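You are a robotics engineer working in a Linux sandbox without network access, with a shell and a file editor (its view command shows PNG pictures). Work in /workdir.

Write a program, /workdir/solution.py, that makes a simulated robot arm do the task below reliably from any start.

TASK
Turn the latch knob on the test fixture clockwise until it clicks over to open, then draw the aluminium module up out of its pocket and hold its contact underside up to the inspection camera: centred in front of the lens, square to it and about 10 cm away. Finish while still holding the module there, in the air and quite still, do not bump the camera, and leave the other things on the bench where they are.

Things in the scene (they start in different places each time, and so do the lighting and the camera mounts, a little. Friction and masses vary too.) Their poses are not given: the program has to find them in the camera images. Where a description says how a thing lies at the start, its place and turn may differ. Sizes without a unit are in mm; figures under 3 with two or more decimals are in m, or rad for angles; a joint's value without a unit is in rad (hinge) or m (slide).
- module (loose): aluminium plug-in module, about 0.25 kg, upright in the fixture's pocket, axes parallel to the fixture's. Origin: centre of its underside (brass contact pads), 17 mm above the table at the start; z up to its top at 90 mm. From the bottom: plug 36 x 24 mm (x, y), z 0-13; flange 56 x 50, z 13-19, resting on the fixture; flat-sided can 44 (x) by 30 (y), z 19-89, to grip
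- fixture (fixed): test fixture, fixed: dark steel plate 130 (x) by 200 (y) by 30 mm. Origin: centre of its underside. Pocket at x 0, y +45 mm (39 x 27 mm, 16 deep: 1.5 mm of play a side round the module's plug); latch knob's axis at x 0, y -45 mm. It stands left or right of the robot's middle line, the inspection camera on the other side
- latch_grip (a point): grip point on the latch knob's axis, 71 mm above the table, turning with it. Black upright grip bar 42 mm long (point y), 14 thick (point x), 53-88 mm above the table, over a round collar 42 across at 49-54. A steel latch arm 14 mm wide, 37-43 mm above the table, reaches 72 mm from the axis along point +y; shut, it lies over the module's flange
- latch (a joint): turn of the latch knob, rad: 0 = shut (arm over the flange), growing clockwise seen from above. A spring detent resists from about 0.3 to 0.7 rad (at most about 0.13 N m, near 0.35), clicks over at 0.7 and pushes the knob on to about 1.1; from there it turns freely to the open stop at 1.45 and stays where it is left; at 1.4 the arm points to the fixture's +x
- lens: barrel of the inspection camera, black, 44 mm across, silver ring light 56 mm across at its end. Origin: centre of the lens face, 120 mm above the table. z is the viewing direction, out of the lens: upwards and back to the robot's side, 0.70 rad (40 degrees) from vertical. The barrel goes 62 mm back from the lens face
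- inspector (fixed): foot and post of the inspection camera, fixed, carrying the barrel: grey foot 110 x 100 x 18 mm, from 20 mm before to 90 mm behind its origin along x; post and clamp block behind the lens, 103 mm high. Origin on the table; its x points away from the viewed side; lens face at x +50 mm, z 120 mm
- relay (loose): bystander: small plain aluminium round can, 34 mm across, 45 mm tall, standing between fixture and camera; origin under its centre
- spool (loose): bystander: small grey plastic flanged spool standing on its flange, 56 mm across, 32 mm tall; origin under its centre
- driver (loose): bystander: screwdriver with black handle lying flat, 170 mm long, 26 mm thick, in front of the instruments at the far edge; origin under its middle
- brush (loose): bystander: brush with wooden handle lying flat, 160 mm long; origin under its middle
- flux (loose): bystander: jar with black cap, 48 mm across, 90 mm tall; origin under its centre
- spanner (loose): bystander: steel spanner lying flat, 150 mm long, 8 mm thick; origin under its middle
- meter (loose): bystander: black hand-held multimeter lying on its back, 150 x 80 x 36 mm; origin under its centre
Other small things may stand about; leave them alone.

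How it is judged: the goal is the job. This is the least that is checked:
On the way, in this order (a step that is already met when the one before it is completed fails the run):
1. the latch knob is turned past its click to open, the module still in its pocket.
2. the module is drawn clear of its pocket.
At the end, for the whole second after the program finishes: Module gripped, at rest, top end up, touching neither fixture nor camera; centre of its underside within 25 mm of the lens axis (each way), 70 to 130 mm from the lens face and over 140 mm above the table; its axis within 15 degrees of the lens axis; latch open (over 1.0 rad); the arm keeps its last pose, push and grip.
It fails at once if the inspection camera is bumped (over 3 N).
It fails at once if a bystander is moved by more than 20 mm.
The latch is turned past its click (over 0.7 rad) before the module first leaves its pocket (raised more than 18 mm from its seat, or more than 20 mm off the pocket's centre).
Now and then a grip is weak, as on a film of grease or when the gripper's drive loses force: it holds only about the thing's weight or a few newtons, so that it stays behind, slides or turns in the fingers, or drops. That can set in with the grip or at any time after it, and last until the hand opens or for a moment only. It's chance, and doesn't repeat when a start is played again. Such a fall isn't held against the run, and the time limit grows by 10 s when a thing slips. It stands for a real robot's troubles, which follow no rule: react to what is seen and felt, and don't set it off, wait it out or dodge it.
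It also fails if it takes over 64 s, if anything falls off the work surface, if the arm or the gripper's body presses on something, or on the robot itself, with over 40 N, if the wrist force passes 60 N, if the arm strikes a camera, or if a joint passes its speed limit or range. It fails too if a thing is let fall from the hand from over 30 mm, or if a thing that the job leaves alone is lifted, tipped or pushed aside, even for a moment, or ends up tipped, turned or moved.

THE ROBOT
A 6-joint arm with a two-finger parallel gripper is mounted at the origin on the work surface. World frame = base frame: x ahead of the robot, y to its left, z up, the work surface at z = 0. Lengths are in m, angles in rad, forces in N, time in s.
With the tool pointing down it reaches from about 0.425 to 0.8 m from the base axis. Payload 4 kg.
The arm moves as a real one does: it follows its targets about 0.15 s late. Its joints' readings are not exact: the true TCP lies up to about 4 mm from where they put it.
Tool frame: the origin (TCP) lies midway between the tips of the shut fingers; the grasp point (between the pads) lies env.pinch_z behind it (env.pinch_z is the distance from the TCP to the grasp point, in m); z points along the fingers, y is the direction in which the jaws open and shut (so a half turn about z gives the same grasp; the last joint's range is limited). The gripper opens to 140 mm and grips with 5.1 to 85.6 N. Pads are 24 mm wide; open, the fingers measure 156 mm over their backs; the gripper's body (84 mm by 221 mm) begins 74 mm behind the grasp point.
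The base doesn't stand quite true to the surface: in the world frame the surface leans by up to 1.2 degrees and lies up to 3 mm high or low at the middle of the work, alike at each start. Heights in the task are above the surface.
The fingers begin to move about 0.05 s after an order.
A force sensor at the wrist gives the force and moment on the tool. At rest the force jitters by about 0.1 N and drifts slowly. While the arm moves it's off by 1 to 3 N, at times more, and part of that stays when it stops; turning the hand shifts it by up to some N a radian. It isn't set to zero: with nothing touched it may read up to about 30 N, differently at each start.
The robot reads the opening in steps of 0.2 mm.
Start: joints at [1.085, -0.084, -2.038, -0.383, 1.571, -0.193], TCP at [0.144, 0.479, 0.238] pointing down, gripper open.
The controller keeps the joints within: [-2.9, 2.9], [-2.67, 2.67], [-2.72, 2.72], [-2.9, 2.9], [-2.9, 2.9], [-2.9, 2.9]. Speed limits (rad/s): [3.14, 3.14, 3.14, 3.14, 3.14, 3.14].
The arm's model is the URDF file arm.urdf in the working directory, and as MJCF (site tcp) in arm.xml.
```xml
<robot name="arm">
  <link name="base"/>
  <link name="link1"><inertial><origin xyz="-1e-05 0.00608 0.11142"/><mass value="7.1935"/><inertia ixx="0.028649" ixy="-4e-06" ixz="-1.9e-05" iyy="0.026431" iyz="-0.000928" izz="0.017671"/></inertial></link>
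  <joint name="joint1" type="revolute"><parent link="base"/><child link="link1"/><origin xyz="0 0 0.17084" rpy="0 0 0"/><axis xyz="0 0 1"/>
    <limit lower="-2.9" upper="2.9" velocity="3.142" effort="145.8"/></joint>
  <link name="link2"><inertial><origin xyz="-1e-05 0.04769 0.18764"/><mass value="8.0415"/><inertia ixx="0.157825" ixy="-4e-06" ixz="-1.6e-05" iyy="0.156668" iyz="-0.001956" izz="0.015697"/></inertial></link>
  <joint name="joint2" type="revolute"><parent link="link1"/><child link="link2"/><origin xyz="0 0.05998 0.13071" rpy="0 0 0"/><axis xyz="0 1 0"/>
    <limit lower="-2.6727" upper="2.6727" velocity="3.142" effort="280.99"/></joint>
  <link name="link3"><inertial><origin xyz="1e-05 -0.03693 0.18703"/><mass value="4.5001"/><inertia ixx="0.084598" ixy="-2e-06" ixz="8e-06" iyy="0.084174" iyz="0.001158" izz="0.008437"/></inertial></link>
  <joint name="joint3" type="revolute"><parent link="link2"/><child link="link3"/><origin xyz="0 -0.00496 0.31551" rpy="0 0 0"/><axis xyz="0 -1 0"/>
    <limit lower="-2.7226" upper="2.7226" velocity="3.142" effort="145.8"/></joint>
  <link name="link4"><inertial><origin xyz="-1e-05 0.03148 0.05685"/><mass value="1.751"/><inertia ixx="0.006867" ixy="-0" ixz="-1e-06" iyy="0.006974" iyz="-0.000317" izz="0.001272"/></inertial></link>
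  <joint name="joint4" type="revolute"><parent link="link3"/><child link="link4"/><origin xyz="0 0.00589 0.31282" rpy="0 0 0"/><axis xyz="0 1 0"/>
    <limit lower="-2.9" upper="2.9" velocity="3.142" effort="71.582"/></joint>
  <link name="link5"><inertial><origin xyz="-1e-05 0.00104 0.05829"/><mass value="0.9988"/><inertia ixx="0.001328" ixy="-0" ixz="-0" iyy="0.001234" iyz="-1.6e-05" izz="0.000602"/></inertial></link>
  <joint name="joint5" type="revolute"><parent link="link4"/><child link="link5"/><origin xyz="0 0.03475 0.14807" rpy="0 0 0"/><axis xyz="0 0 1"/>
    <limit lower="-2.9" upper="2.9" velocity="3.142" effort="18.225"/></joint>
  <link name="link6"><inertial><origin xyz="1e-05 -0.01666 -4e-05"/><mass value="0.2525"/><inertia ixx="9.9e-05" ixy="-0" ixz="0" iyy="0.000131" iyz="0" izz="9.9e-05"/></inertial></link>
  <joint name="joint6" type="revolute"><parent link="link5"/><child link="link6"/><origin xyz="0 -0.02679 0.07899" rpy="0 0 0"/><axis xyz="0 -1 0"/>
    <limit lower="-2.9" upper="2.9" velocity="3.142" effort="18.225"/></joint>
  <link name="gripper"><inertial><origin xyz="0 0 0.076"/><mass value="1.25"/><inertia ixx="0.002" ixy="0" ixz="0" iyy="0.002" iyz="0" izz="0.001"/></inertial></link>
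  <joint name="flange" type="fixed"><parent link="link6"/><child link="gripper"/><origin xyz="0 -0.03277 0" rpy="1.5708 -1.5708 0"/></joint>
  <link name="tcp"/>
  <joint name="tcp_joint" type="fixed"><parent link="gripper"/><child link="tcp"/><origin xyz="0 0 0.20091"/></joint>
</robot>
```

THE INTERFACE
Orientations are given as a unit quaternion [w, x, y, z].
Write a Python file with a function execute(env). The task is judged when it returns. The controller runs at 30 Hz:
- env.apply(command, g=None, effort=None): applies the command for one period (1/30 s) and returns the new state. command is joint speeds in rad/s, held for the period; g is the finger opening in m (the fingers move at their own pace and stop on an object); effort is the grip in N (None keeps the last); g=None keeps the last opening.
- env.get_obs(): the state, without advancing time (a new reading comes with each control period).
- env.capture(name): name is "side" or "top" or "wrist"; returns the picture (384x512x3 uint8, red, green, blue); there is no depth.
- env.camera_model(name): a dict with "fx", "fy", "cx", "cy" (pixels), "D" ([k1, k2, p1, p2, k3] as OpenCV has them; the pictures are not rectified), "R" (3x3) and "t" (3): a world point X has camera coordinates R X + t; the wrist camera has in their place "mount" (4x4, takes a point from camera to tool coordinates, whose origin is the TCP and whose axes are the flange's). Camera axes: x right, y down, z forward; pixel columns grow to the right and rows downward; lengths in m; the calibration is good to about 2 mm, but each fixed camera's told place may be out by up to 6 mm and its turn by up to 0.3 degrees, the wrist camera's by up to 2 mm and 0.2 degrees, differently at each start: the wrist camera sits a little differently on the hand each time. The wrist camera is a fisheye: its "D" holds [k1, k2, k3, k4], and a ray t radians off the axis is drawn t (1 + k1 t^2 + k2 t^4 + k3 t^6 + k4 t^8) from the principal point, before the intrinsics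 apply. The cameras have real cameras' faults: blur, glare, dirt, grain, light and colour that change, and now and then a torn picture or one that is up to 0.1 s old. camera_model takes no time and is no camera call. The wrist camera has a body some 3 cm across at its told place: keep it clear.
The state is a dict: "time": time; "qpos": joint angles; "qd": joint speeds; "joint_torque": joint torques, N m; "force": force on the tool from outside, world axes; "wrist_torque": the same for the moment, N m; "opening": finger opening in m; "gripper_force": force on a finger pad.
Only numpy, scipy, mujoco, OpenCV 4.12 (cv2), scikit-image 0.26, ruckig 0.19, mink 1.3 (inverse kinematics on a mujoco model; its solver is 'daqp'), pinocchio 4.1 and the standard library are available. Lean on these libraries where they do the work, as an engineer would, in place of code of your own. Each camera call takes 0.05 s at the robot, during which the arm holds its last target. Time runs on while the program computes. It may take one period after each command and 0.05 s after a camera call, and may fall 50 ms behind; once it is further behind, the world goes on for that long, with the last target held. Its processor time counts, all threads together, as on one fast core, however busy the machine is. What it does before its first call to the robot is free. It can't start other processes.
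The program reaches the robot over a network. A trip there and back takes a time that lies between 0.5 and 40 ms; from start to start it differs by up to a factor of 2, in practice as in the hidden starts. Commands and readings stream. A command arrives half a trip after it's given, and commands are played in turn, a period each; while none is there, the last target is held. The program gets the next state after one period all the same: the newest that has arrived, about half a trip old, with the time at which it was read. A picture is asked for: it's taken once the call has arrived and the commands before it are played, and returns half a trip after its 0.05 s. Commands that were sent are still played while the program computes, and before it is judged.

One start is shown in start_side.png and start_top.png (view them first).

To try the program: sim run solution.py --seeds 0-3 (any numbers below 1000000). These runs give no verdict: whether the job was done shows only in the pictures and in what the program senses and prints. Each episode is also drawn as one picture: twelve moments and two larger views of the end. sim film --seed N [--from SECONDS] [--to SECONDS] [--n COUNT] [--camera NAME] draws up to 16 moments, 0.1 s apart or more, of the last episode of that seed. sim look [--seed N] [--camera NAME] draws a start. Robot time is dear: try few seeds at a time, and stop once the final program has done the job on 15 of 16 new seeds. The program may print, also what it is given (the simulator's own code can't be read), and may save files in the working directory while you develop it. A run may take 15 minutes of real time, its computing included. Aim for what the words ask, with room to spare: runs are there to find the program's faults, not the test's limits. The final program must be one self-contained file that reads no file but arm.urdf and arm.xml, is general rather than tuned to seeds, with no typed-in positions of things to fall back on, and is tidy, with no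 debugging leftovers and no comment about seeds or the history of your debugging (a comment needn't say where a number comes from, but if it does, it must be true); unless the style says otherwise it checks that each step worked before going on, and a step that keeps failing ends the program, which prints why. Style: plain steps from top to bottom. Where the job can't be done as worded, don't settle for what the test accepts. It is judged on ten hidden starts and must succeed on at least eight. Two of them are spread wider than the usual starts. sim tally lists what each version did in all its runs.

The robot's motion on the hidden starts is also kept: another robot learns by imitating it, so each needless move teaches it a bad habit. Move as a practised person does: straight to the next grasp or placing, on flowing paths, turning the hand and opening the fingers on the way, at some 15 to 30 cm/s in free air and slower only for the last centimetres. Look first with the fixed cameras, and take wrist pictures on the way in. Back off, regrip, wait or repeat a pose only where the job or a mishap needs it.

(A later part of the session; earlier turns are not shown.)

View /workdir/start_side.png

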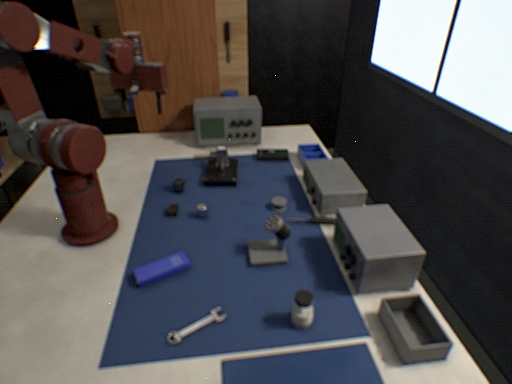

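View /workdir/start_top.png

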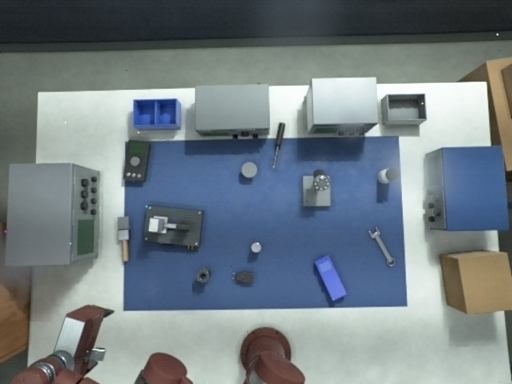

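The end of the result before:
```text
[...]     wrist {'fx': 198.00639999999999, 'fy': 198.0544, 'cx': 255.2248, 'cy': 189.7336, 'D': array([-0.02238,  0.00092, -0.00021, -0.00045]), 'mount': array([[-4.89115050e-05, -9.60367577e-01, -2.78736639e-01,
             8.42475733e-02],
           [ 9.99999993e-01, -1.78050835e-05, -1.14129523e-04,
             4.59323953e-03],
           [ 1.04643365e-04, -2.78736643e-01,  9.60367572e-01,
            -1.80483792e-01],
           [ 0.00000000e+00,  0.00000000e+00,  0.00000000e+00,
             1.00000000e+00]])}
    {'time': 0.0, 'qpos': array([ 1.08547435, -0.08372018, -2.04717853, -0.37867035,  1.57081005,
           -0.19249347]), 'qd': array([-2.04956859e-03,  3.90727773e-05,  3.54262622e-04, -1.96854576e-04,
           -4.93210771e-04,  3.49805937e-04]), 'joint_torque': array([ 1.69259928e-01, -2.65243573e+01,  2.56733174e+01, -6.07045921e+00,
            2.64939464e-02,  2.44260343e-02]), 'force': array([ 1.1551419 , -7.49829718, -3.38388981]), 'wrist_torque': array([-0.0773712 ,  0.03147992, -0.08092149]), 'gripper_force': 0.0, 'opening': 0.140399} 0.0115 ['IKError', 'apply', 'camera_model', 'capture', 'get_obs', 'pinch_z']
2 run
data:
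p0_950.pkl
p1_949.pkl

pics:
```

```bash
cd /workdir; for s in 2 3 4 5 6 7; do sim look --seed $s --camera top; done; sim look --seed 2 --camera wrist; sim look --seed 2; ls -la pics . ; sim tally
```

```text
picture: /workdir/pics/look_1.png
picture: /workdir/pics/look_2.png
picture: /workdir/pics/look_3.png
picture: /workdir/pics/look_4.png
picture: /workdir/pics/look_5.png
picture: /workdir/pics/look_6.png
picture: /workdir/pics/look_7.png
picture: /workdir/pics/look_8.png
.:
total 508
drwxr-xr-x  4 agent agent   4096 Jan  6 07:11 .
drwxr-xr-x 23 root  root    4096 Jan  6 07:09 ..
-rw-r--r--  1 agent agent   3069 Jan  1  1970 arm.urdf
-rw-r--r--  1 agent agent   2104 Jan  1  1970 arm.xml
drwxr-xr-x  2 agent agent   4096 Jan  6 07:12 data
drwxr-xr-x  2 agent agent   4096 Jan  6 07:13 pics
-rw-r--r--  1 agent agent    409 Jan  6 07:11 probe.py
-rw-r--r--  1 agent agent 275187 Jan  1  1970 start_side.png
-rw-r--r--  1 agent agent 210044 Jan  1  1970 start_top.png

pics:
total 1764
drwxr-xr-x 2 agent agent   4096 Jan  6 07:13 .
drwxr-xr-x 4 agent agent   4096 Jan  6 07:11 ..
-rw-r--r-- 1 agent agent 255298 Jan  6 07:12 look_1.png
-rw-r--r-- 1 agent agent 213918 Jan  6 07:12 look_2.png
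-rw-r--r-- 1 agent agent 193036 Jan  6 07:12 look_3.png
-rw-r--r-- 1 agent agent 194168 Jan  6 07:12 look_4.png
-rw-r--r-- 1 agent agent 270157 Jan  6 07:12 look_5.png
-rw-r--r-- 1 agent agent 197008 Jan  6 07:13 look_6.png
-rw-r--r-- 1 agent agent 189248 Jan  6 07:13 look_7.png
-rw-r--r-- 1 agent agent 265192 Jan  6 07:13 look_8.png
version 1, probe.py: 2 runs, on seeds 0-1; peak wrist force 0 N, highest fall 0 mm, largest shift of a thing to be left alone 0 mm
The program as it stands hasn't run.
```

```bash
cd /workdir; python -c "
import cv2,numpy as np
I=[cv2.imread(f'pics/look_{i}.png') for i in range(1,9)]
print([i.shape for i in I])
cv2.imwrite('m.png',np.vstack([np.hstack(I[0:3]),np.hstack(I[3:6]),np.hstack([I[6],I[7],I[7]*0])]))
import pickle,glob
o=[]
for f in sorted(glob.glob('data/p*')):
    d=pickle.load(open(f,'rb')); o.append(np.hstack([d[n][0][...,::-1] for n in ['top','side','wrist']]))
cv2.imwrite('m2.png',np.vstack(o))
"
```

View /workdir/m.png

View /workdir/m2.png

```text
[(384, 512, 3), (384, 512, 3), (384, 512, 3), (384, 512, 3), (384, 512, 3), (384, 512, 3), (384, 512, 3), (384, 512, 3)]
```

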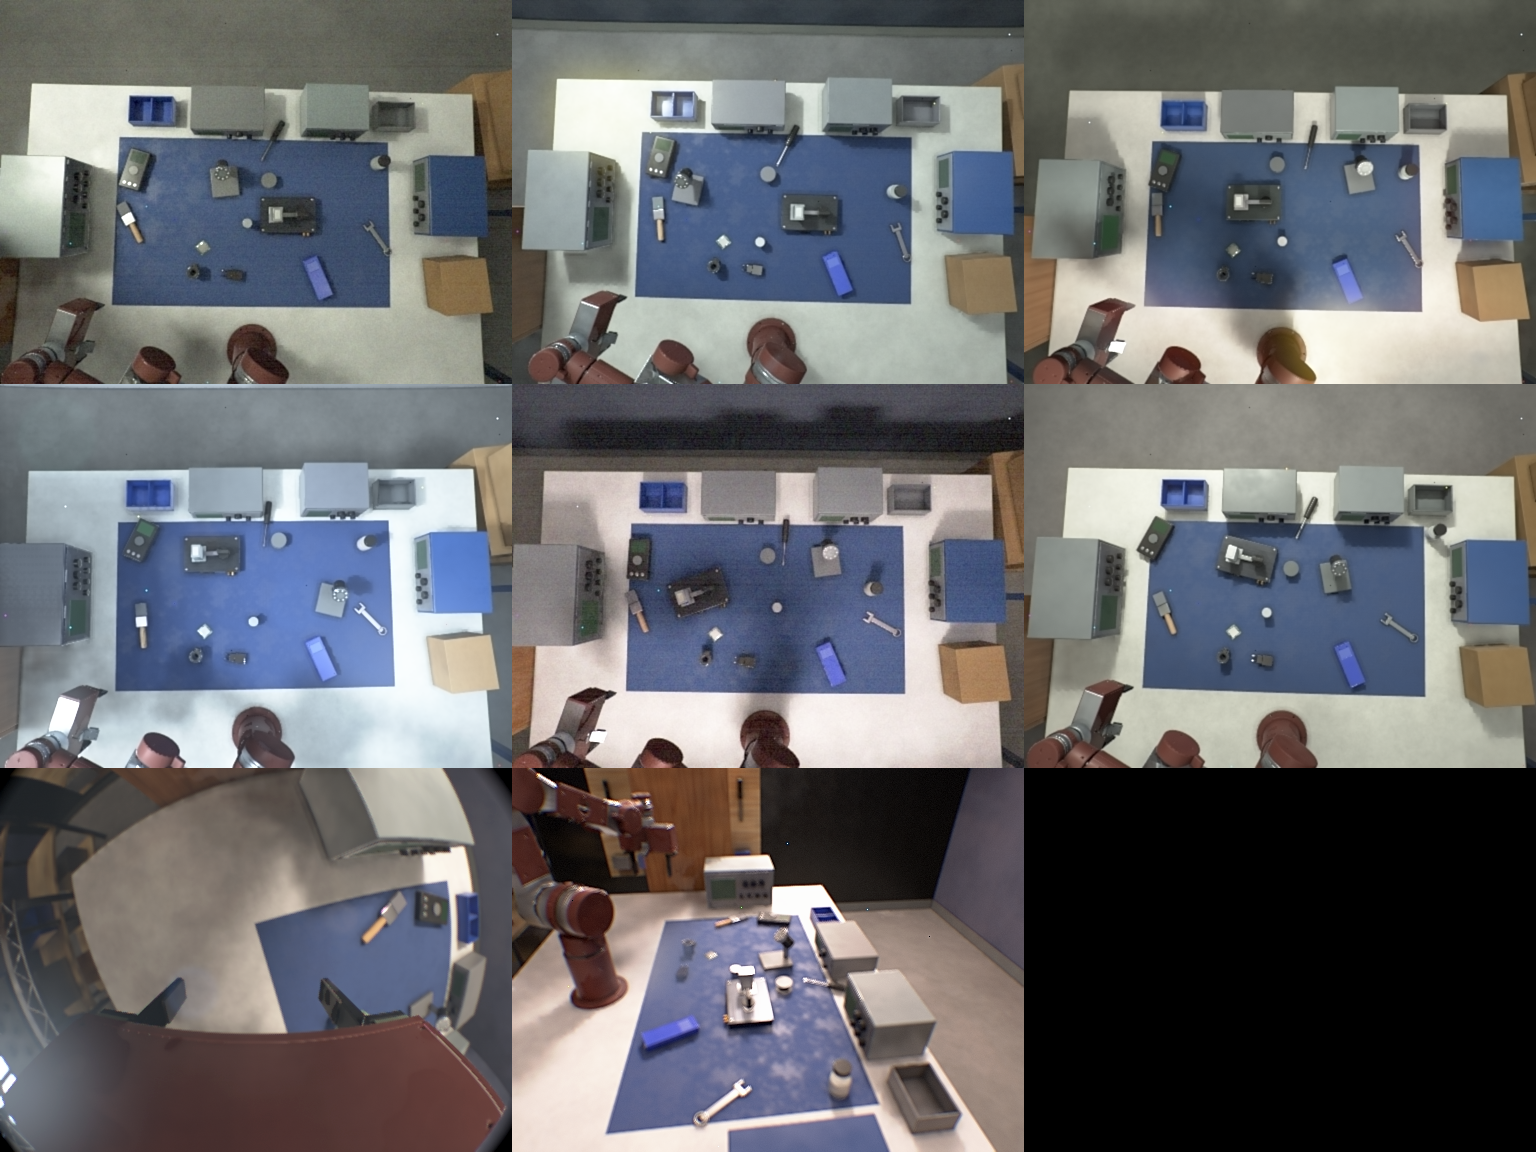

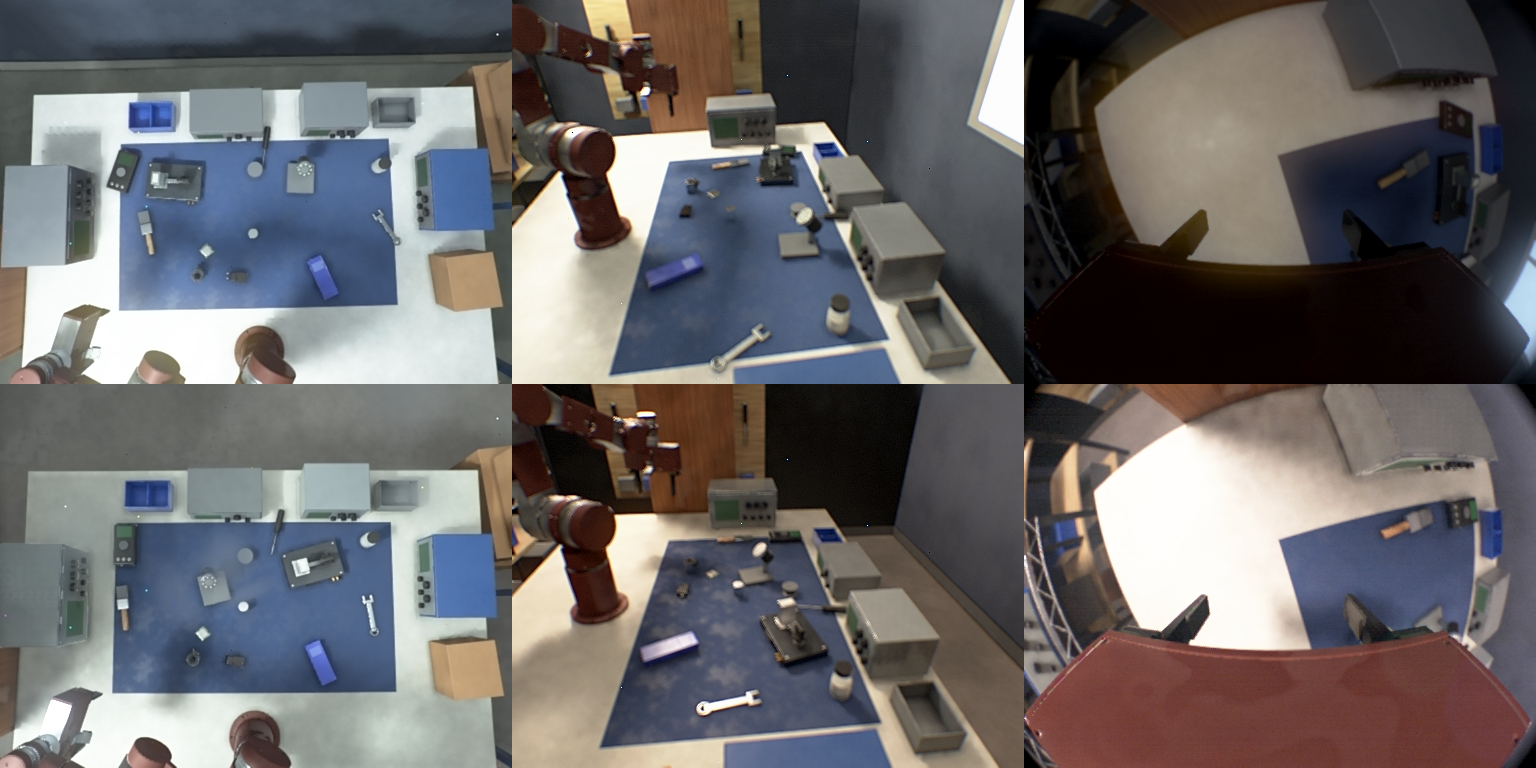

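```bash
cd /workdir; python -c "
import cv2,numpy as np
I=[cv2.imread(f'pics/look_{i}.png') for i in range(1,7)]
F=[(290,215),(298,214),(229,202),(213,170),(186,208),(222,176)]
C=[(225,180),(175,188),(337,177),(333,212),(314,175),(311,192)]
z=lambda im,c,r,s:cv2.resize(im[c[1]-r:c[1]+r,c[0]-r:c[0]+r],None,fx=s,fy=s,interpolation=cv2.INTER_CUBIC)
a=[z(i,c,42,6) for i,c in zip(I,F)];b=[z(i,c,28,9) for i,c in zip(I,C)]
cv2.imwrite('m.png',np.vstack([np.hstack(a[:3]),np.hstack(a[3:])]))
cv2.imwrite('m2.png',np.vstack([np.hstack(b[:3]),np.hstack(b[3:])]))
"
```

View /workdir/m.png

View /workdir/m2.png

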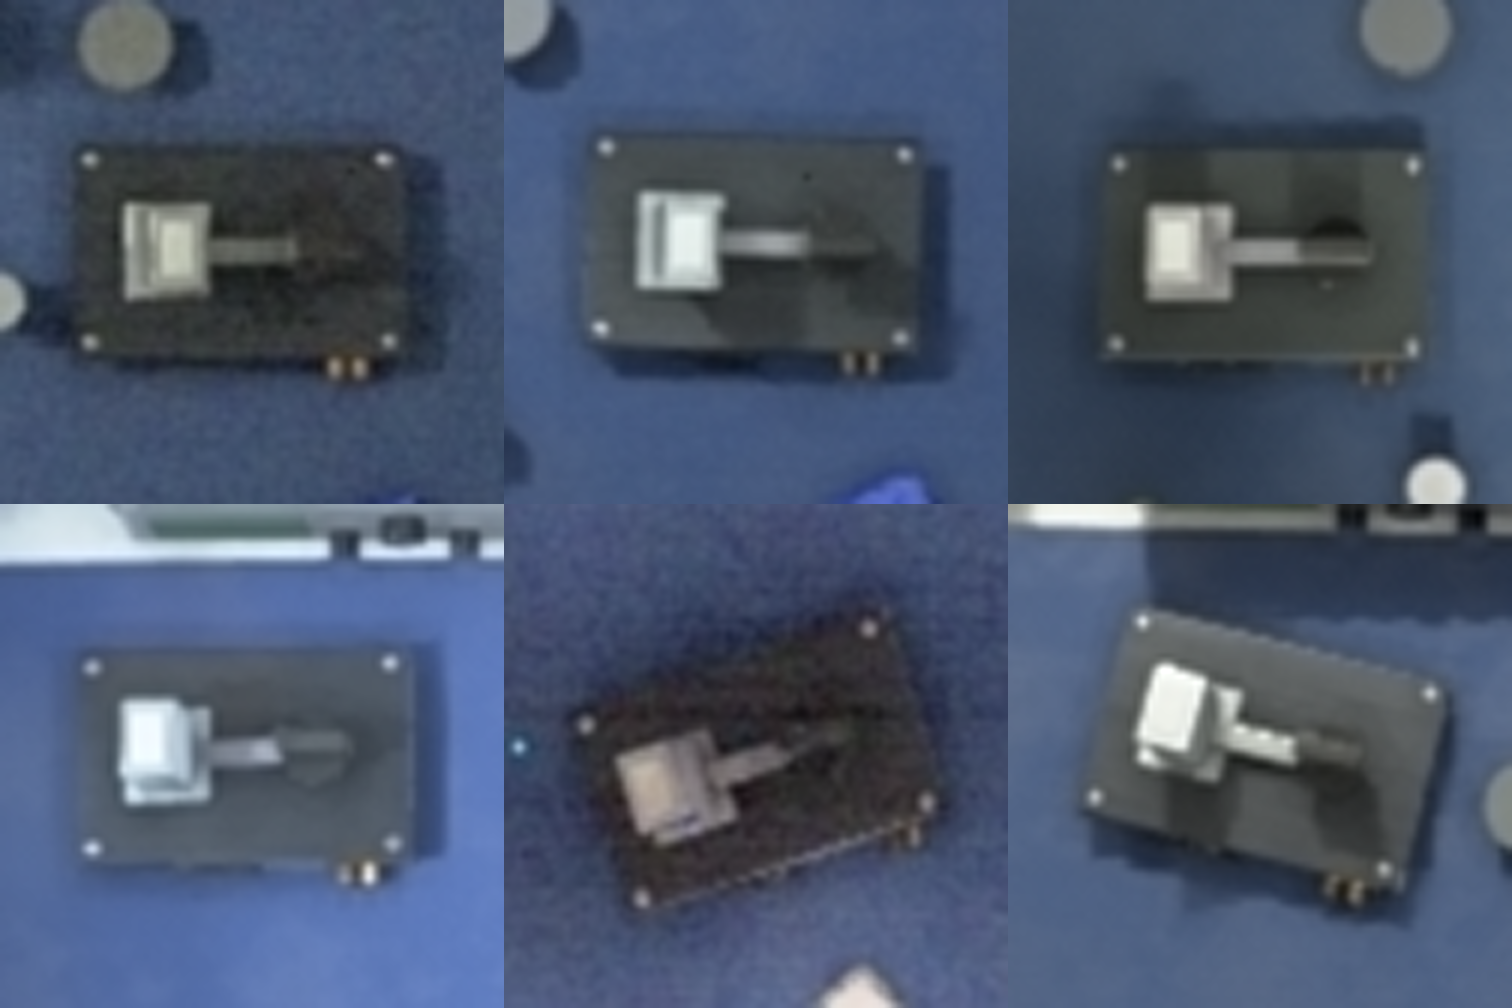

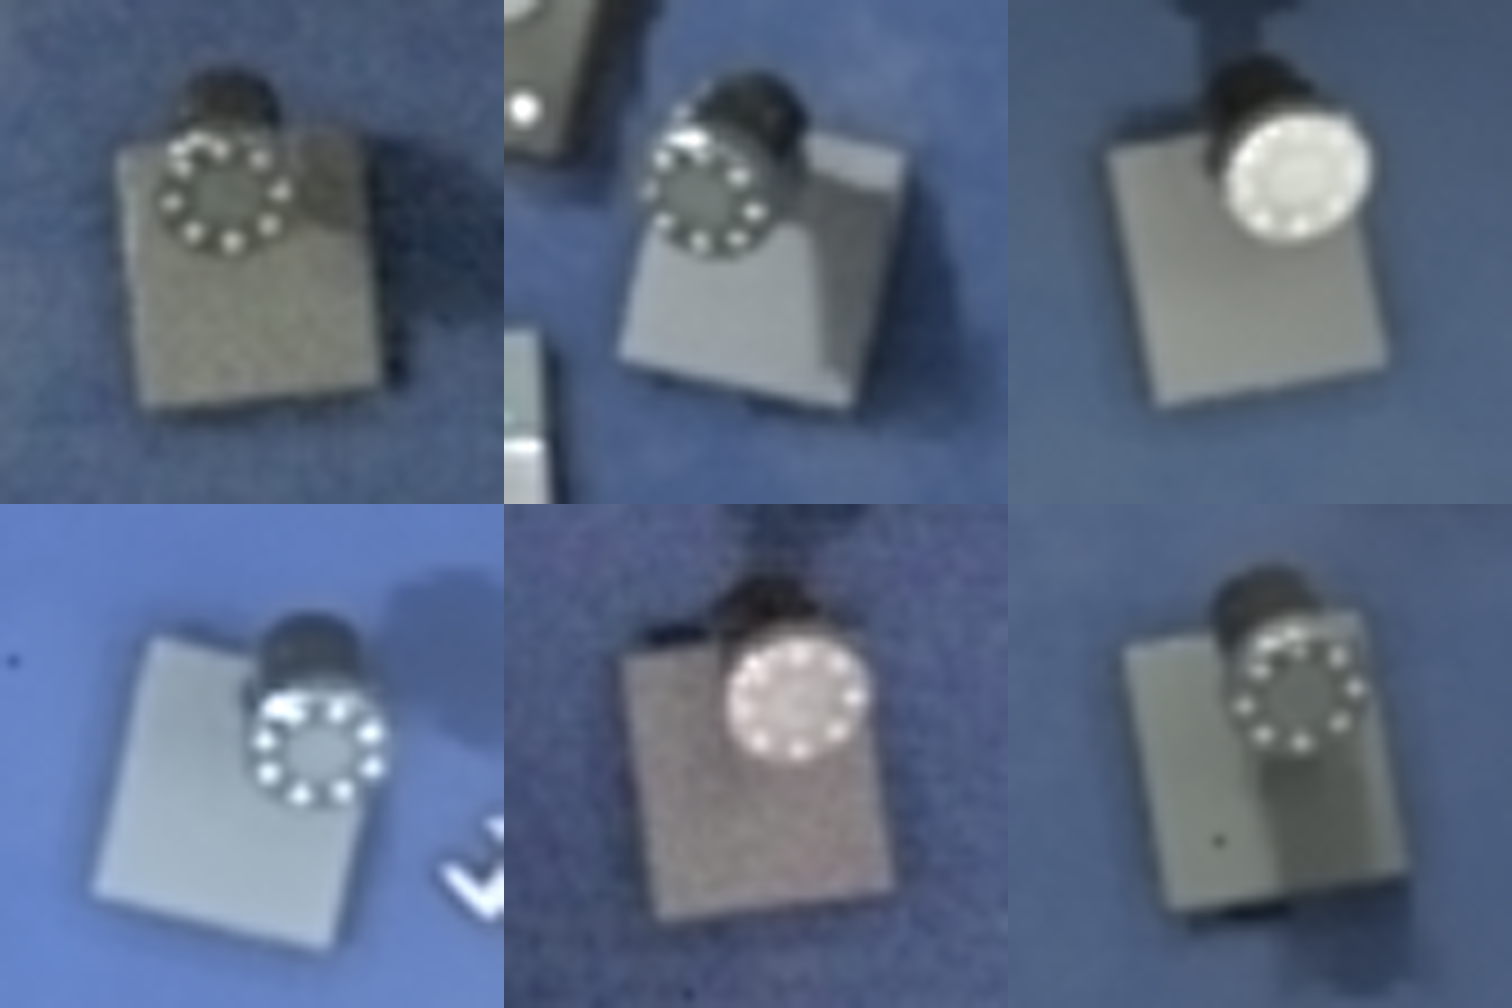

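```bash
cd /workdir; mkdir -p looks; for i in 1 2 3 4 5 6; do cp pics/look_$i.png looks/top_$((i+1)).png; done
time (for s in $(seq 8 37); do f=$(sim look --seed $s --camera top | awk '{print $2}'); cp $f looks/top_$s.png; done); ls looks | wc -l
```

```bash
cd /workdir; cat > reach.py <<'E'
import numpy as np, mujoco
from scipy.spatial.transform import Rotation as Ro
from scipy.optimize import least_squares
m=mujoco.MjModel.from_xml_path('arm.xml');d=mujoco.MjData(m)
def fk(q):
    d.qpos[:]=q;mujoco.mj_kinematics(m,d);return d.site_xpos[0].copy(),d.site_xmat[0].reshape(3,3).copy()
def ik(p,R,q):
    def f(q):
        a,b=fk(q);return np.r_[a-p,.2*Ro.from_matrix(b@R.T).as_rotvec()]
    r=least_squares(f,q);return r.x,np.abs(r.fun).max()
np.set_printoptions(precision=2,suppress=True)
q0=np.array([1.085, -0.084, -2.038, -0.383, 1.571, -0.193]);print(fk(q0))
D=np.diag([1.,-1,-1])
for x,y in[(.5,.15),(.55,.12),(.55,-.12),(.55,-.3),(.6,.2),(.7,-.2)]:
  for yaw in(-.4,0,.4):
    for g in (0,.35):
      Rl=Ro.from_euler('ZY',[yaw,-.7]).as_matrix()
      p=np.array([x,y,.12])+Rl[:,2]*.15
      R=Rl@Ro.from_euler('y',g).as_matrix()@D
      q,e=ik(p+R[:,2]*.0115,R,np.array([0,-.08,-2.04,-.38,1.57,0]))
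      print(x,y,yaw,g,q,round(e,3),d.xpos[4])
for x in(.45,.5,.6,.7,.75,.8):
  for g in (0,.2,.35):
    R=Ro.from_euler('y',g).as_matrix()@D
    q,e=ik(np.array([x,.2,.13]),R,np.array([0,-.08,-2.04,-.38,1.57,0]));print(x,g,q,round(e,3))
E
python reach.py
```

```text
36

real	3m42.142s
user	0m1.600s
sys	0m0.811s
```

```text
(array([0.14, 0.48, 0.24]), array([[ 0.29,  0.96, -0.  ],
       [ 0.96, -0.29, -0.  ],
       [-0.  , -0.  , -1.  ]]))
0.5 0.15 -0.4 0 [ 0.49  0.14 -2.66 -1.72  1.05  0.76] 0.0 [0.1  0.12 0.32]
0.5 0.15 -0.4 0.35 [ 0.34 -0.24 -2.49 -0.95  1.34  0.71] 0.0 [0.14 0.11 0.41]
0.5 0.15 0 0 [ 0.21  0.4  -2.83 -2.35  1.44  0.16] 0.0 [0.08 0.08 0.28]
0.5 0.15 0 0.35 [ 0.17 -0.36 -2.65 -1.06  1.51  0.16] 0.0 [0.11 0.08 0.39]
0.5 0.15 0.4 0 [-0.18  0.26 -2.93 -2.23  1.93 -0.46] 0.0 [0.07 0.05 0.29]
0.5 0.15 0.4 0.35 [-0.05 -0.45 -2.67 -0.96  1.72 -0.43] 0.0 [0.12 0.06 0.4 ]
0.55 0.12 -0.4 0 [ 0.36  0.27 -2.57 -1.82  1.11  0.63] 0.0 [0.14 0.12 0.31]
0.55 0.12 -0.4 0.35 [ 0.24 -0.1  -2.41 -1.02  1.37  0.61] 0.0 [0.18 0.11 0.4 ]
0.55 0.12 0 0 [ 0.08  0.4  -2.73 -2.25  1.52  0.06] 0.0 [0.12 0.07 0.28]
0.55 0.12 0 0.35 [ 0.07 -0.19 -2.54 -1.13  1.55  0.06] 0.0 [0.16 0.07 0.39]
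0.55 0.12 0.4 0 [-0.25  0.23 -2.79 -2.04  1.97 -0.52] 0.0 [0.12 0.03 0.3 ]
0.55 0.12 0.4 0.35 [-0.12 -0.25 -2.54 -1.03  1.74 -0.5 ] 0.0 [0.16 0.04 0.4 ]
0.55 -0.12 -0.4 0 [-0.37  0.4  -2.73 -2.27  1.55  0.02] 0.0 [0.14 0.01 0.28]
0.55 -0.12 -0.4 0.35 [-0.38 -0.2  -2.55 -1.13  1.56  0.02] 0.0 [ 0.17 -0.    0.39]
0.55 -0.12 0 0 [-0.7  -3.35 -3.5   0.85  2.   -0.57] 0.0 [ 0.12 -0.02  0.3 ]
0.55 -0.12 0 0.35 [-0.56 -0.25 -2.54 -1.02  1.76 -0.54] 0.0 [ 0.17 -0.03  0.4 ]
0.55 -0.12 0.4 0 [-0.86 -0.14 -2.61 -1.15  2.23 -1.18] 0.0 [ 0.14 -0.08  0.37]
0.55 -0.12 0.4 0.35 [-0.69 -0.2  -2.39 -0.78  1.88 -1.06] 0.0 [ 0.19 -0.08  0.43]
0.55 -0.3 -0.4 0 [-0.83  0.38 -2.56 -2.03  1.84 -0.34] 0.0 [ 0.17 -0.09  0.29]
0.55 -0.3 -0.4 0.35 [-0.76  0.   -2.36 -1.12  1.69 -0.34] 0.0 [ 0.2  -0.11  0.4 ]
0.55 -0.3 0 0 [-1.03  0.18 -2.48 -1.5   2.15 -0.9 ] 0.0 [ 0.16 -0.14  0.33]
0.55 -0.3 0 0.35 [-0.89  0.01 -2.25 -0.92  1.84 -0.86] 0.0 [ 0.2  -0.15  0.42]
0.55 -0.3 0.4 0 [-1.1   0.11 -2.17 -0.77  2.27 -1.47] 0.0 [ 0.18 -0.21  0.41]
0.55 -0.3 0.4 0.35 [-0.95  0.1  -2.02 -0.63  1.91 -1.34] 0.0 [ 0.22 -0.21  0.45]
0.6 0.2 -0.4 0 [ 0.49  0.37 -2.28 -1.58  1.05  0.75] 0.0 [0.2  0.18 0.32]
0.6 0.2 -0.4 0.35 [ 0.37  0.14 -2.14 -0.96  1.33  0.74] 0.0 [0.24 0.16 0.41]
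0.6 0.2 0 0 [ 0.28  0.44 -2.46 -2.01  1.39  0.22] 0.0 [0.18 0.12 0.28]
0.6 0.2 0 0.35 [ 0.24  0.07 -2.3  -1.14  1.49  0.22] 0.0 [0.22 0.12 0.39]
0.6 0.2 0.4 0 [ 0.01  0.4  -2.54 -2.03  1.82 -0.3 ] 0.0 [0.18 0.06 0.29]
0.6 0.2 0.4 0.35 [ 0.08  0.02 -2.34 -1.13  1.68 -0.31] 0.0 [0.22 0.08 0.39]
0.7 -0.2 -0.4 0 [-0.42  0.57 -2.18 -1.87  1.58 -0.01] 0.0 [ 0.29 -0.06  0.28]
0.7 -0.2 -0.4 0.35 [-0.41  0.31 -2.01 -1.09  1.58 -0.01] 0.0 [ 0.32 -0.08  0.39]
0.7 -0.2 0 0 [-0.62  0.5  -2.19 -1.72  1.96 -0.5 ] 0.0 [ 0.27 -0.12  0.3 ]
0.7 -0.2 0 0.35 [-0.54  0.3  -1.98 -1.01  1.75 -0.51] 0.0 [ 0.31 -0.12  0.4 ]
0.7 -0.2 0.4 0 [-0.75  0.42 -2.03 -1.2   2.2  -1.04] 0.0 [ 0.28 -0.18  0.35]
0.7 -0.2 0.4 0.35 [-0.63  0.34 -1.81 -0.77  1.87 -1.  ] 0.0 [ 0.33 -0.17  0.43]
0.45 0 [ 0.22  0.12 -2.25 -0.8   1.57  0.22] 0.0
0.45 0.2 [ 0.2   0.18 -2.02 -0.43  1.61  0.2 ] 0.0
0.45 0.35 [ 0.19  0.26 -1.83 -0.17  1.63  0.18] 0.0
0.5 0 [ 0.2   0.25 -2.09 -0.77  1.57  0.2 ] 0.0
0.5 0.2 [ 0.18  0.31 -1.85 -0.39  1.61  0.18] 0.0
0.5 0.35 [ 0.17  0.4  -1.64 -0.12  1.63  0.16] 0.0
0.6 0 [ 0.17  0.49 -1.73 -0.65  1.57  0.17] 0.0
0.6 0.2 [ 0.16  0.57 -1.45 -0.26  1.6   0.15] 0.0
0.6 0.35 [ 0.15  0.68 -1.19  0.04  1.62  0.14] 0.0
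0.7 0 [ 0.15  0.75 -1.29 -0.47  1.57  0.15] 0.0
0.7 0.2 [ 0.14  0.89 -0.91 -0.03  1.6   0.13] 0.0
0.7 0.35 [ 0.13  1.11 -0.43  0.38  1.62  0.12] 0.0
0.75 0 [ 0.14  0.91 -1.01 -0.34  1.57  0.14] 0.0
0.75 0.2 [ 0.13  1.13 -0.46  0.18  1.6   0.13] 0.0
0.75 0.35 [0.12 1.35 0.   0.5  1.62 0.12] 0.014
0.8 0 [ 0.13  1.11 -0.62 -0.16  1.57  0.13] 0.0
0.8 0.2 [0.12 1.39 0.   0.31 1.6  0.12] 0.014
0.8 0.35 [ 0.11  1.38 -0.    0.36  1.63  0.11] 0.034
```

```bash
cd /workdir; cat > vis.py <<'E'
import cv2
import numpy as np
from scipy.spatial.transform import Rotation

cv2.setNumThreads(1)

def pose(p=(0, 0, 0), rotvec=(0, 0, 0)):
    T = np.eye(4)
    T[:3, :3] = cv2.Rodrigues(np.array(rotvec, float))[0]
    T[:3, 3] = p
    return T

def apply(T, X):
    return X @ T[:3, :3].T + T[:3, 3]

class View:
    def __init__(self, image, model, tool=None):
        self.image, self.model, self.tool = image, model, tool
        if "mount" in model:
            self.to_camera = np.linalg.inv(tool @ model["mount"])
        else:
            self.to_camera = np.eye(4)
            self.to_camera[:3, :3], self.to_camera[:3, 3] = model["R"], model["t"]
        self.eye = np.linalg.inv(self.to_camera)[:3, 3]
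        self.K = np.array([[model["fx"], 0, model["cx"]], [0, model["fy"], model["cy"]], [0, 0, 1]])

    def project(self, X):
        C = apply(self.to_camera, X)
        D = self.model["D"]
        if "mount" in self.model:
            r = np.hypot(C[..., 0], C[..., 1]) + 1e-9
            t = np.arctan2(r, C[..., 2])
            scale = t * np.polyval([*D[::-1], 1], t * t) / r
            x, y = C[..., 0] * scale, C[..., 1] * scale
        else:
            u, v = C[..., 0] / C[..., 2], C[..., 1] / C[..., 2]
            r2 = u * u + v * v
            scale = np.polyval([D[4], D[1], D[0], 1], r2)
            x = u * scale + 2 * D[2] * u * v + D[3] * (r2 + 2 * u * u)
            y = v * scale + 2 * D[3] * u * v + D[2] * (r2 + 2 * v * v)
        return np.stack([x * self.K[0, 0] + self.K[0, 2], y * self.K[1, 1] + self.K[1, 2]], -1)

CELL=0.005
AREA=(0.25,0.95,-0.6,0.6)
def plan(view,z):
    x,y=np.meshgrid(np.arange(AREA[0],AREA[1],CELL),np.arange(AREA[2],AREA[3],CELL),indexing='ij')
    uv=view.project(np.stack([x,y,np.full_like(x,z)],-1)).astype(np.float32)
    im=cv2.remap(cv2.GaussianBlur(view.image,(0,0),0.7),uv,None,cv2.INTER_LINEAR,borderMode=cv2.BORDER_REPLICATE)
    return np.log(im.astype(np.float32)+10)

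def offmat(L):
    c=L[...,2]-L[...,0]
    mat=np.percentile(c,75); grey=np.percentile(c,10)
    return np.clip((mat-c)/(mat-grey),0,1).astype(np.float32)

def rect(size,yaw,n,centre=(0,0)):
    g=(np.arange(2*n+1)-n)*CELL
    x,y=np.meshgrid(g,g,indexing='ij')
    u=np.cos(yaw)*x+np.sin(yaw)*y-centre[0]; v=-np.sin(yaw)*x+np.cos(yaw)*y-centre[1]
    return (np.clip((size[0]/2-abs(u))/CELL+.5,0,1)*np.clip((size[1]/2-abs(v))/CELL+.5,0,1)).astype(np.float32)

def search(M,size,yaws,k=3):
    n=int(np.hypot(*size)/2/CELL)+5
    best=np.full(M.shape,-9,np.float32); arg=np.zeros(M.shape)
    for yaw in yaws:
        inner=rect(size,yaw,n); rim=rect(np.add(size,.03),yaw,n)-inner
        band=inner-rect(np.add(size,-.03),yaw,n)
        s=cv2.filter2D(M,-1,.5*inner/inner.sum()+.5*band/band.sum()-rim/rim.sum(),borderType=cv2.BORDER_REPLICATE)
        arg[s>best]=yaw; best=np.maximum(best,s)
    out=[]
    for _ in range(k):
        i,j=np.unravel_index(best.argmax(),best.shape)
        out.append((best[i,j],AREA[0]+i*CELL,AREA[2]+j*CELL,arg[i,j]))
        cv2.circle(best,(int(j),int(i)),12,-9,-1)
    return out
E
cat > t1.py <<'E'
from vis import *
import pickle,glob,time
np.set_printoptions(precision=2,suppress=True)
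M=pickle.load(open(sorted(glob.glob('data/p0*'))[0],'rb'))['top_m']
ims=[]
for s in range(2,38):
    v=View(cv2.imread(f'looks/top_{s}.png')[...,::-1].copy(),M)
    t=time.process_time()
    o=offmat(plan(v,.025))
    a=search(o,(.13,.2),np.arange(-1.57,1.57,.09),2); b=search(o,(.11,.1),np.arange(-.8,.8,.09),3)
    print(s,np.array(a).ravel(),np.array(b).ravel(),round(time.process_time()-t,2))
    ims.append(v.image[110:320,100:410,::-1])
cv2.imwrite('m.png',np.vstack([np.hstack(ims[i:i+6]) for i in range(0,36,6)]))
E
python t1.py
```

View /workdir/m.png

```text
2 [ 0.53  0.48 -0.1  -0.04  0.31  0.61  0.17  0.14] [ 0.58  0.61  0.12  0.1   0.35  0.68  0.45 -0.35  0.35  0.48 -0.05 -0.08] 0.92
3 [ 0.56  0.49 -0.14 -0.04  0.29  0.49 -0.08 -0.04] [ 0.5   0.59  0.31 -0.17  0.34  0.47 -0.19 -0.17  0.34  0.48 -0.09 -0.08] 0.76
4 [ 0.58  0.53  0.1  -0.04  0.31  0.82  0.19 -0.04] [ 0.53  0.62 -0.28  0.1   0.35  0.53  0.16 -0.08  0.32  0.54  0.06  0.01] 0.78
5 [ 0.49  0.65  0.17 -0.04  0.32  0.74  0.42  1.49] [ 0.55  0.47 -0.26 -0.26  0.39  0.69  0.44 -0.35  0.31  0.63  0.11 -0.17] 0.74
6 [ 0.56  0.51  0.27  0.32  0.32  0.83  0.22 -0.04] [ 0.58  0.62 -0.2   0.1   0.35  0.51  0.32  0.46  0.34  0.54  0.22  0.28] 0.74
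7 [ 0.52  0.64  0.13 -0.31  0.31  0.83  0.19 -0.04] [ 0.54  0.56 -0.19  0.19  0.32  0.6   0.09 -0.35  0.31  0.64  0.19 -0.26] 0.73
8 [ 0.55  0.58 -0.25 -0.31  0.3   0.61  0.26 -0.13] [ 0.53  0.61  0.3  -0.17  0.42  0.69  0.45 -0.17  0.34  0.6  -0.2  -0.26] 0.78
9 [ 0.52  0.49 -0.1  -0.04  0.31  0.43  0.09 -1.21] [ 0.6   0.46  0.1   0.1   0.39  0.61  0.43 -0.08  0.36  0.49 -0.05  0.01] 0.76
10 [ 0.55  0.65 -0.23  0.05  0.32  0.86  0.21 -0.04] [ 0.54  0.68  0.2   0.1   0.37  0.71  0.44 -0.08  0.33  0.67 -0.28  0.1 ] 0.7
11 [ 0.43  0.43  0.23 -0.31  0.3   0.82  0.19 -0.04] [ 0.55  0.66 -0.18  0.1   0.3   0.81  0.24 -0.08  0.26  0.42  0.18 -0.26] 0.7
12 [ 0.53  0.43 -0.31  0.05  0.29  0.83  0.22 -0.04] [ 0.6   0.54  0.15 -0.26  0.33  0.42 -0.26  0.01  0.3   0.62  0.47 -0.26] 0.7
13 [ 0.47  0.62  0.1  -0.31  0.29  0.83  0.21 -0.04] [ 0.57  0.58 -0.21 -0.08  0.32  0.62  0.04 -0.26  0.3   0.63  0.15 -0.26] 0.72
14 [ 0.53  0.56  0.21  0.05  0.29  0.86  0.22 -0.04] [ 0.54  0.65 -0.13  0.19  0.32  0.73  0.45 -0.17  0.31  0.54  0.15 -0.08] 0.69
15 [ 0.55  0.53 -0.24 -0.04  0.35  0.74  0.39  1.49] [ 0.6   0.65  0.15 -0.08  0.43  0.7   0.4  -0.35  0.34  0.53 -0.19 -0.08] 0.7
16 [ 0.58  0.46  0.26 -0.31  0.36  0.7   0.38 -1.57] [ 0.53  0.56 -0.2   0.19  0.43  0.65  0.39  0.01  0.37  0.47  0.31 -0.26] 0.72
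17 [ 0.54  0.63  0.15 -0.13  0.32  0.84  0.2  -0.04] [ 0.55  0.5  -0.29  0.01  0.34  0.64  0.09 -0.08  0.32  0.62  0.2  -0.08] 0.7
18 [ 0.54  0.55  0.12  0.32  0.39  0.61 -0.35  0.23] [ 0.57  0.59 -0.3   0.28  0.37  0.68  0.41  0.1   0.32  0.84  0.23 -0.08] 0.68
19 [ 0.51  0.42 -0.13 -0.04  0.29  0.83  0.23 -0.04] [ 0.57  0.46  0.14 -0.26  0.32  0.43 -0.08  0.01  0.3   0.41 -0.18 -0.17] 0.75
20 [ 0.56  0.56  0.2  -0.13  0.31  0.84  0.23 -0.04] [ 0.57  0.54 -0.19 -0.08  0.35  0.58  0.24 -0.08  0.31  0.57  0.14 -0.08] 0.74
21 [ 0.49  0.56  0.27  0.14  0.3   0.62 -0.14  0.23] [ 0.57  0.6  -0.1   0.1   0.33  0.57  0.33  0.19  0.32  0.56  0.22  0.1 ] 0.71
22 [ 0.49  0.53 -0.24  0.05  0.3   0.62  0.25  0.05] [ 0.53  0.61  0.29  0.19  0.32  0.52 -0.29 -0.08  0.3   0.52 -0.18  0.1 ] 0.71
23 [0.5  0.52 0.16 0.14 0.27 0.52 0.22 0.14] [ 0.53  0.49 -0.16  0.01  0.32  0.51  0.21  0.19  0.28  0.52  0.11  0.1 ] 0.7
24 [ 0.5   0.6   0.15 -0.4   0.32  0.57 -0.38  1.22] [ 0.49  0.54 -0.35 -0.35  0.3   0.64  0.2  -0.35  0.3   0.56  0.1  -0.44] 0.72
25 [ 0.52  0.61  0.28 -0.13  0.28  0.54 -0.2  -0.04] [ 0.57  0.53 -0.15 -0.08  0.34  0.6   0.33 -0.08  0.29  0.59  0.23 -0.17] 0.75
26 [ 0.56  0.43 -0.17 -0.04  0.32  0.84  0.2  -0.04] [ 0.62  0.64  0.2  -0.17  0.33  0.44 -0.12 -0.08  0.32  0.43 -0.22 -0.08] 0.77
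27 [ 0.56  0.51 -0.27 -0.22  0.3   0.85  0.19 -0.04] [ 0.53  0.66  0.27 -0.17  0.35  0.51 -0.22 -0.17  0.32  0.48 -0.31 -0.35] 0.74
28 [ 0.52  0.45  0.19 -0.4   0.33  0.72  0.39  1.49] [ 0.51  0.42 -0.32  0.19  0.39  0.67  0.41 -0.17  0.34  0.47  0.23 -0.26] 0.73
29 [ 0.56  0.61 -0.23  0.14  0.37  0.68  0.11 -0.04] [ 0.56  0.67  0.15  0.1   0.37  0.59 -0.18  0.19  0.34  0.6  -0.29  0.1 ] 0.74
30 [0.58 0.45 0.32 0.05 0.41 0.43 0.39 0.14] [ 0.59  0.57 -0.25 -0.26  0.38  0.43  0.37  0.1   0.34  0.43  0.26 -0.17] 0.74
31 [ 0.55  0.49 -0.11  0.05  0.32  0.82  0.22 -0.04] [ 0.6   0.63  0.34 -0.26  0.34  0.5  -0.06  0.1   0.33  0.51 -0.16  0.1 ] 0.75
32 [ 0.48  0.68 -0.19 -0.13  0.27  0.69 -0.13 -0.13] [ 0.4   0.56  0.34  0.19  0.32  0.68 -0.14 -0.08  0.29  0.66 -0.24 -0.26] 0.73
33 [ 0.52  0.51 -0.12  0.14  0.31  0.86  0.2  -0.04] [ 0.53  0.57  0.12 -0.35  0.33  0.53 -0.17  0.19  0.32  0.51 -0.07  0.19] 0.73
34 [ 0.54  0.59 -0.23 -0.04  0.35  0.62  0.07  0.14] [ 0.55  0.6   0.11  0.1   0.46  0.68  0.42  0.1   0.34  0.58 -0.17 -0.08] 0.7
35 [ 0.5   0.43 -0.23  0.32  0.35  0.54  0.1   0.32] [ 0.59  0.52  0.14  0.1   0.35  0.66  0.44 -0.08  0.32  0.46 -0.28  0.37] 0.93
36 [ 0.49  0.52  0.29 -0.13  0.29  0.56 -0.12  0.23] [ 0.56  0.56 -0.17  0.19  0.32  0.49  0.23 -0.17  0.3   0.54  0.34 -0.08] 0.71
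37 [ 0.49  0.54  0.25  0.05  0.3   0.82  0.2  -0.04] [ 0.52  0.67 -0.18  0.19  0.32  0.55  0.31  0.1   0.31  0.53  0.2  -0.08] 0.67
```

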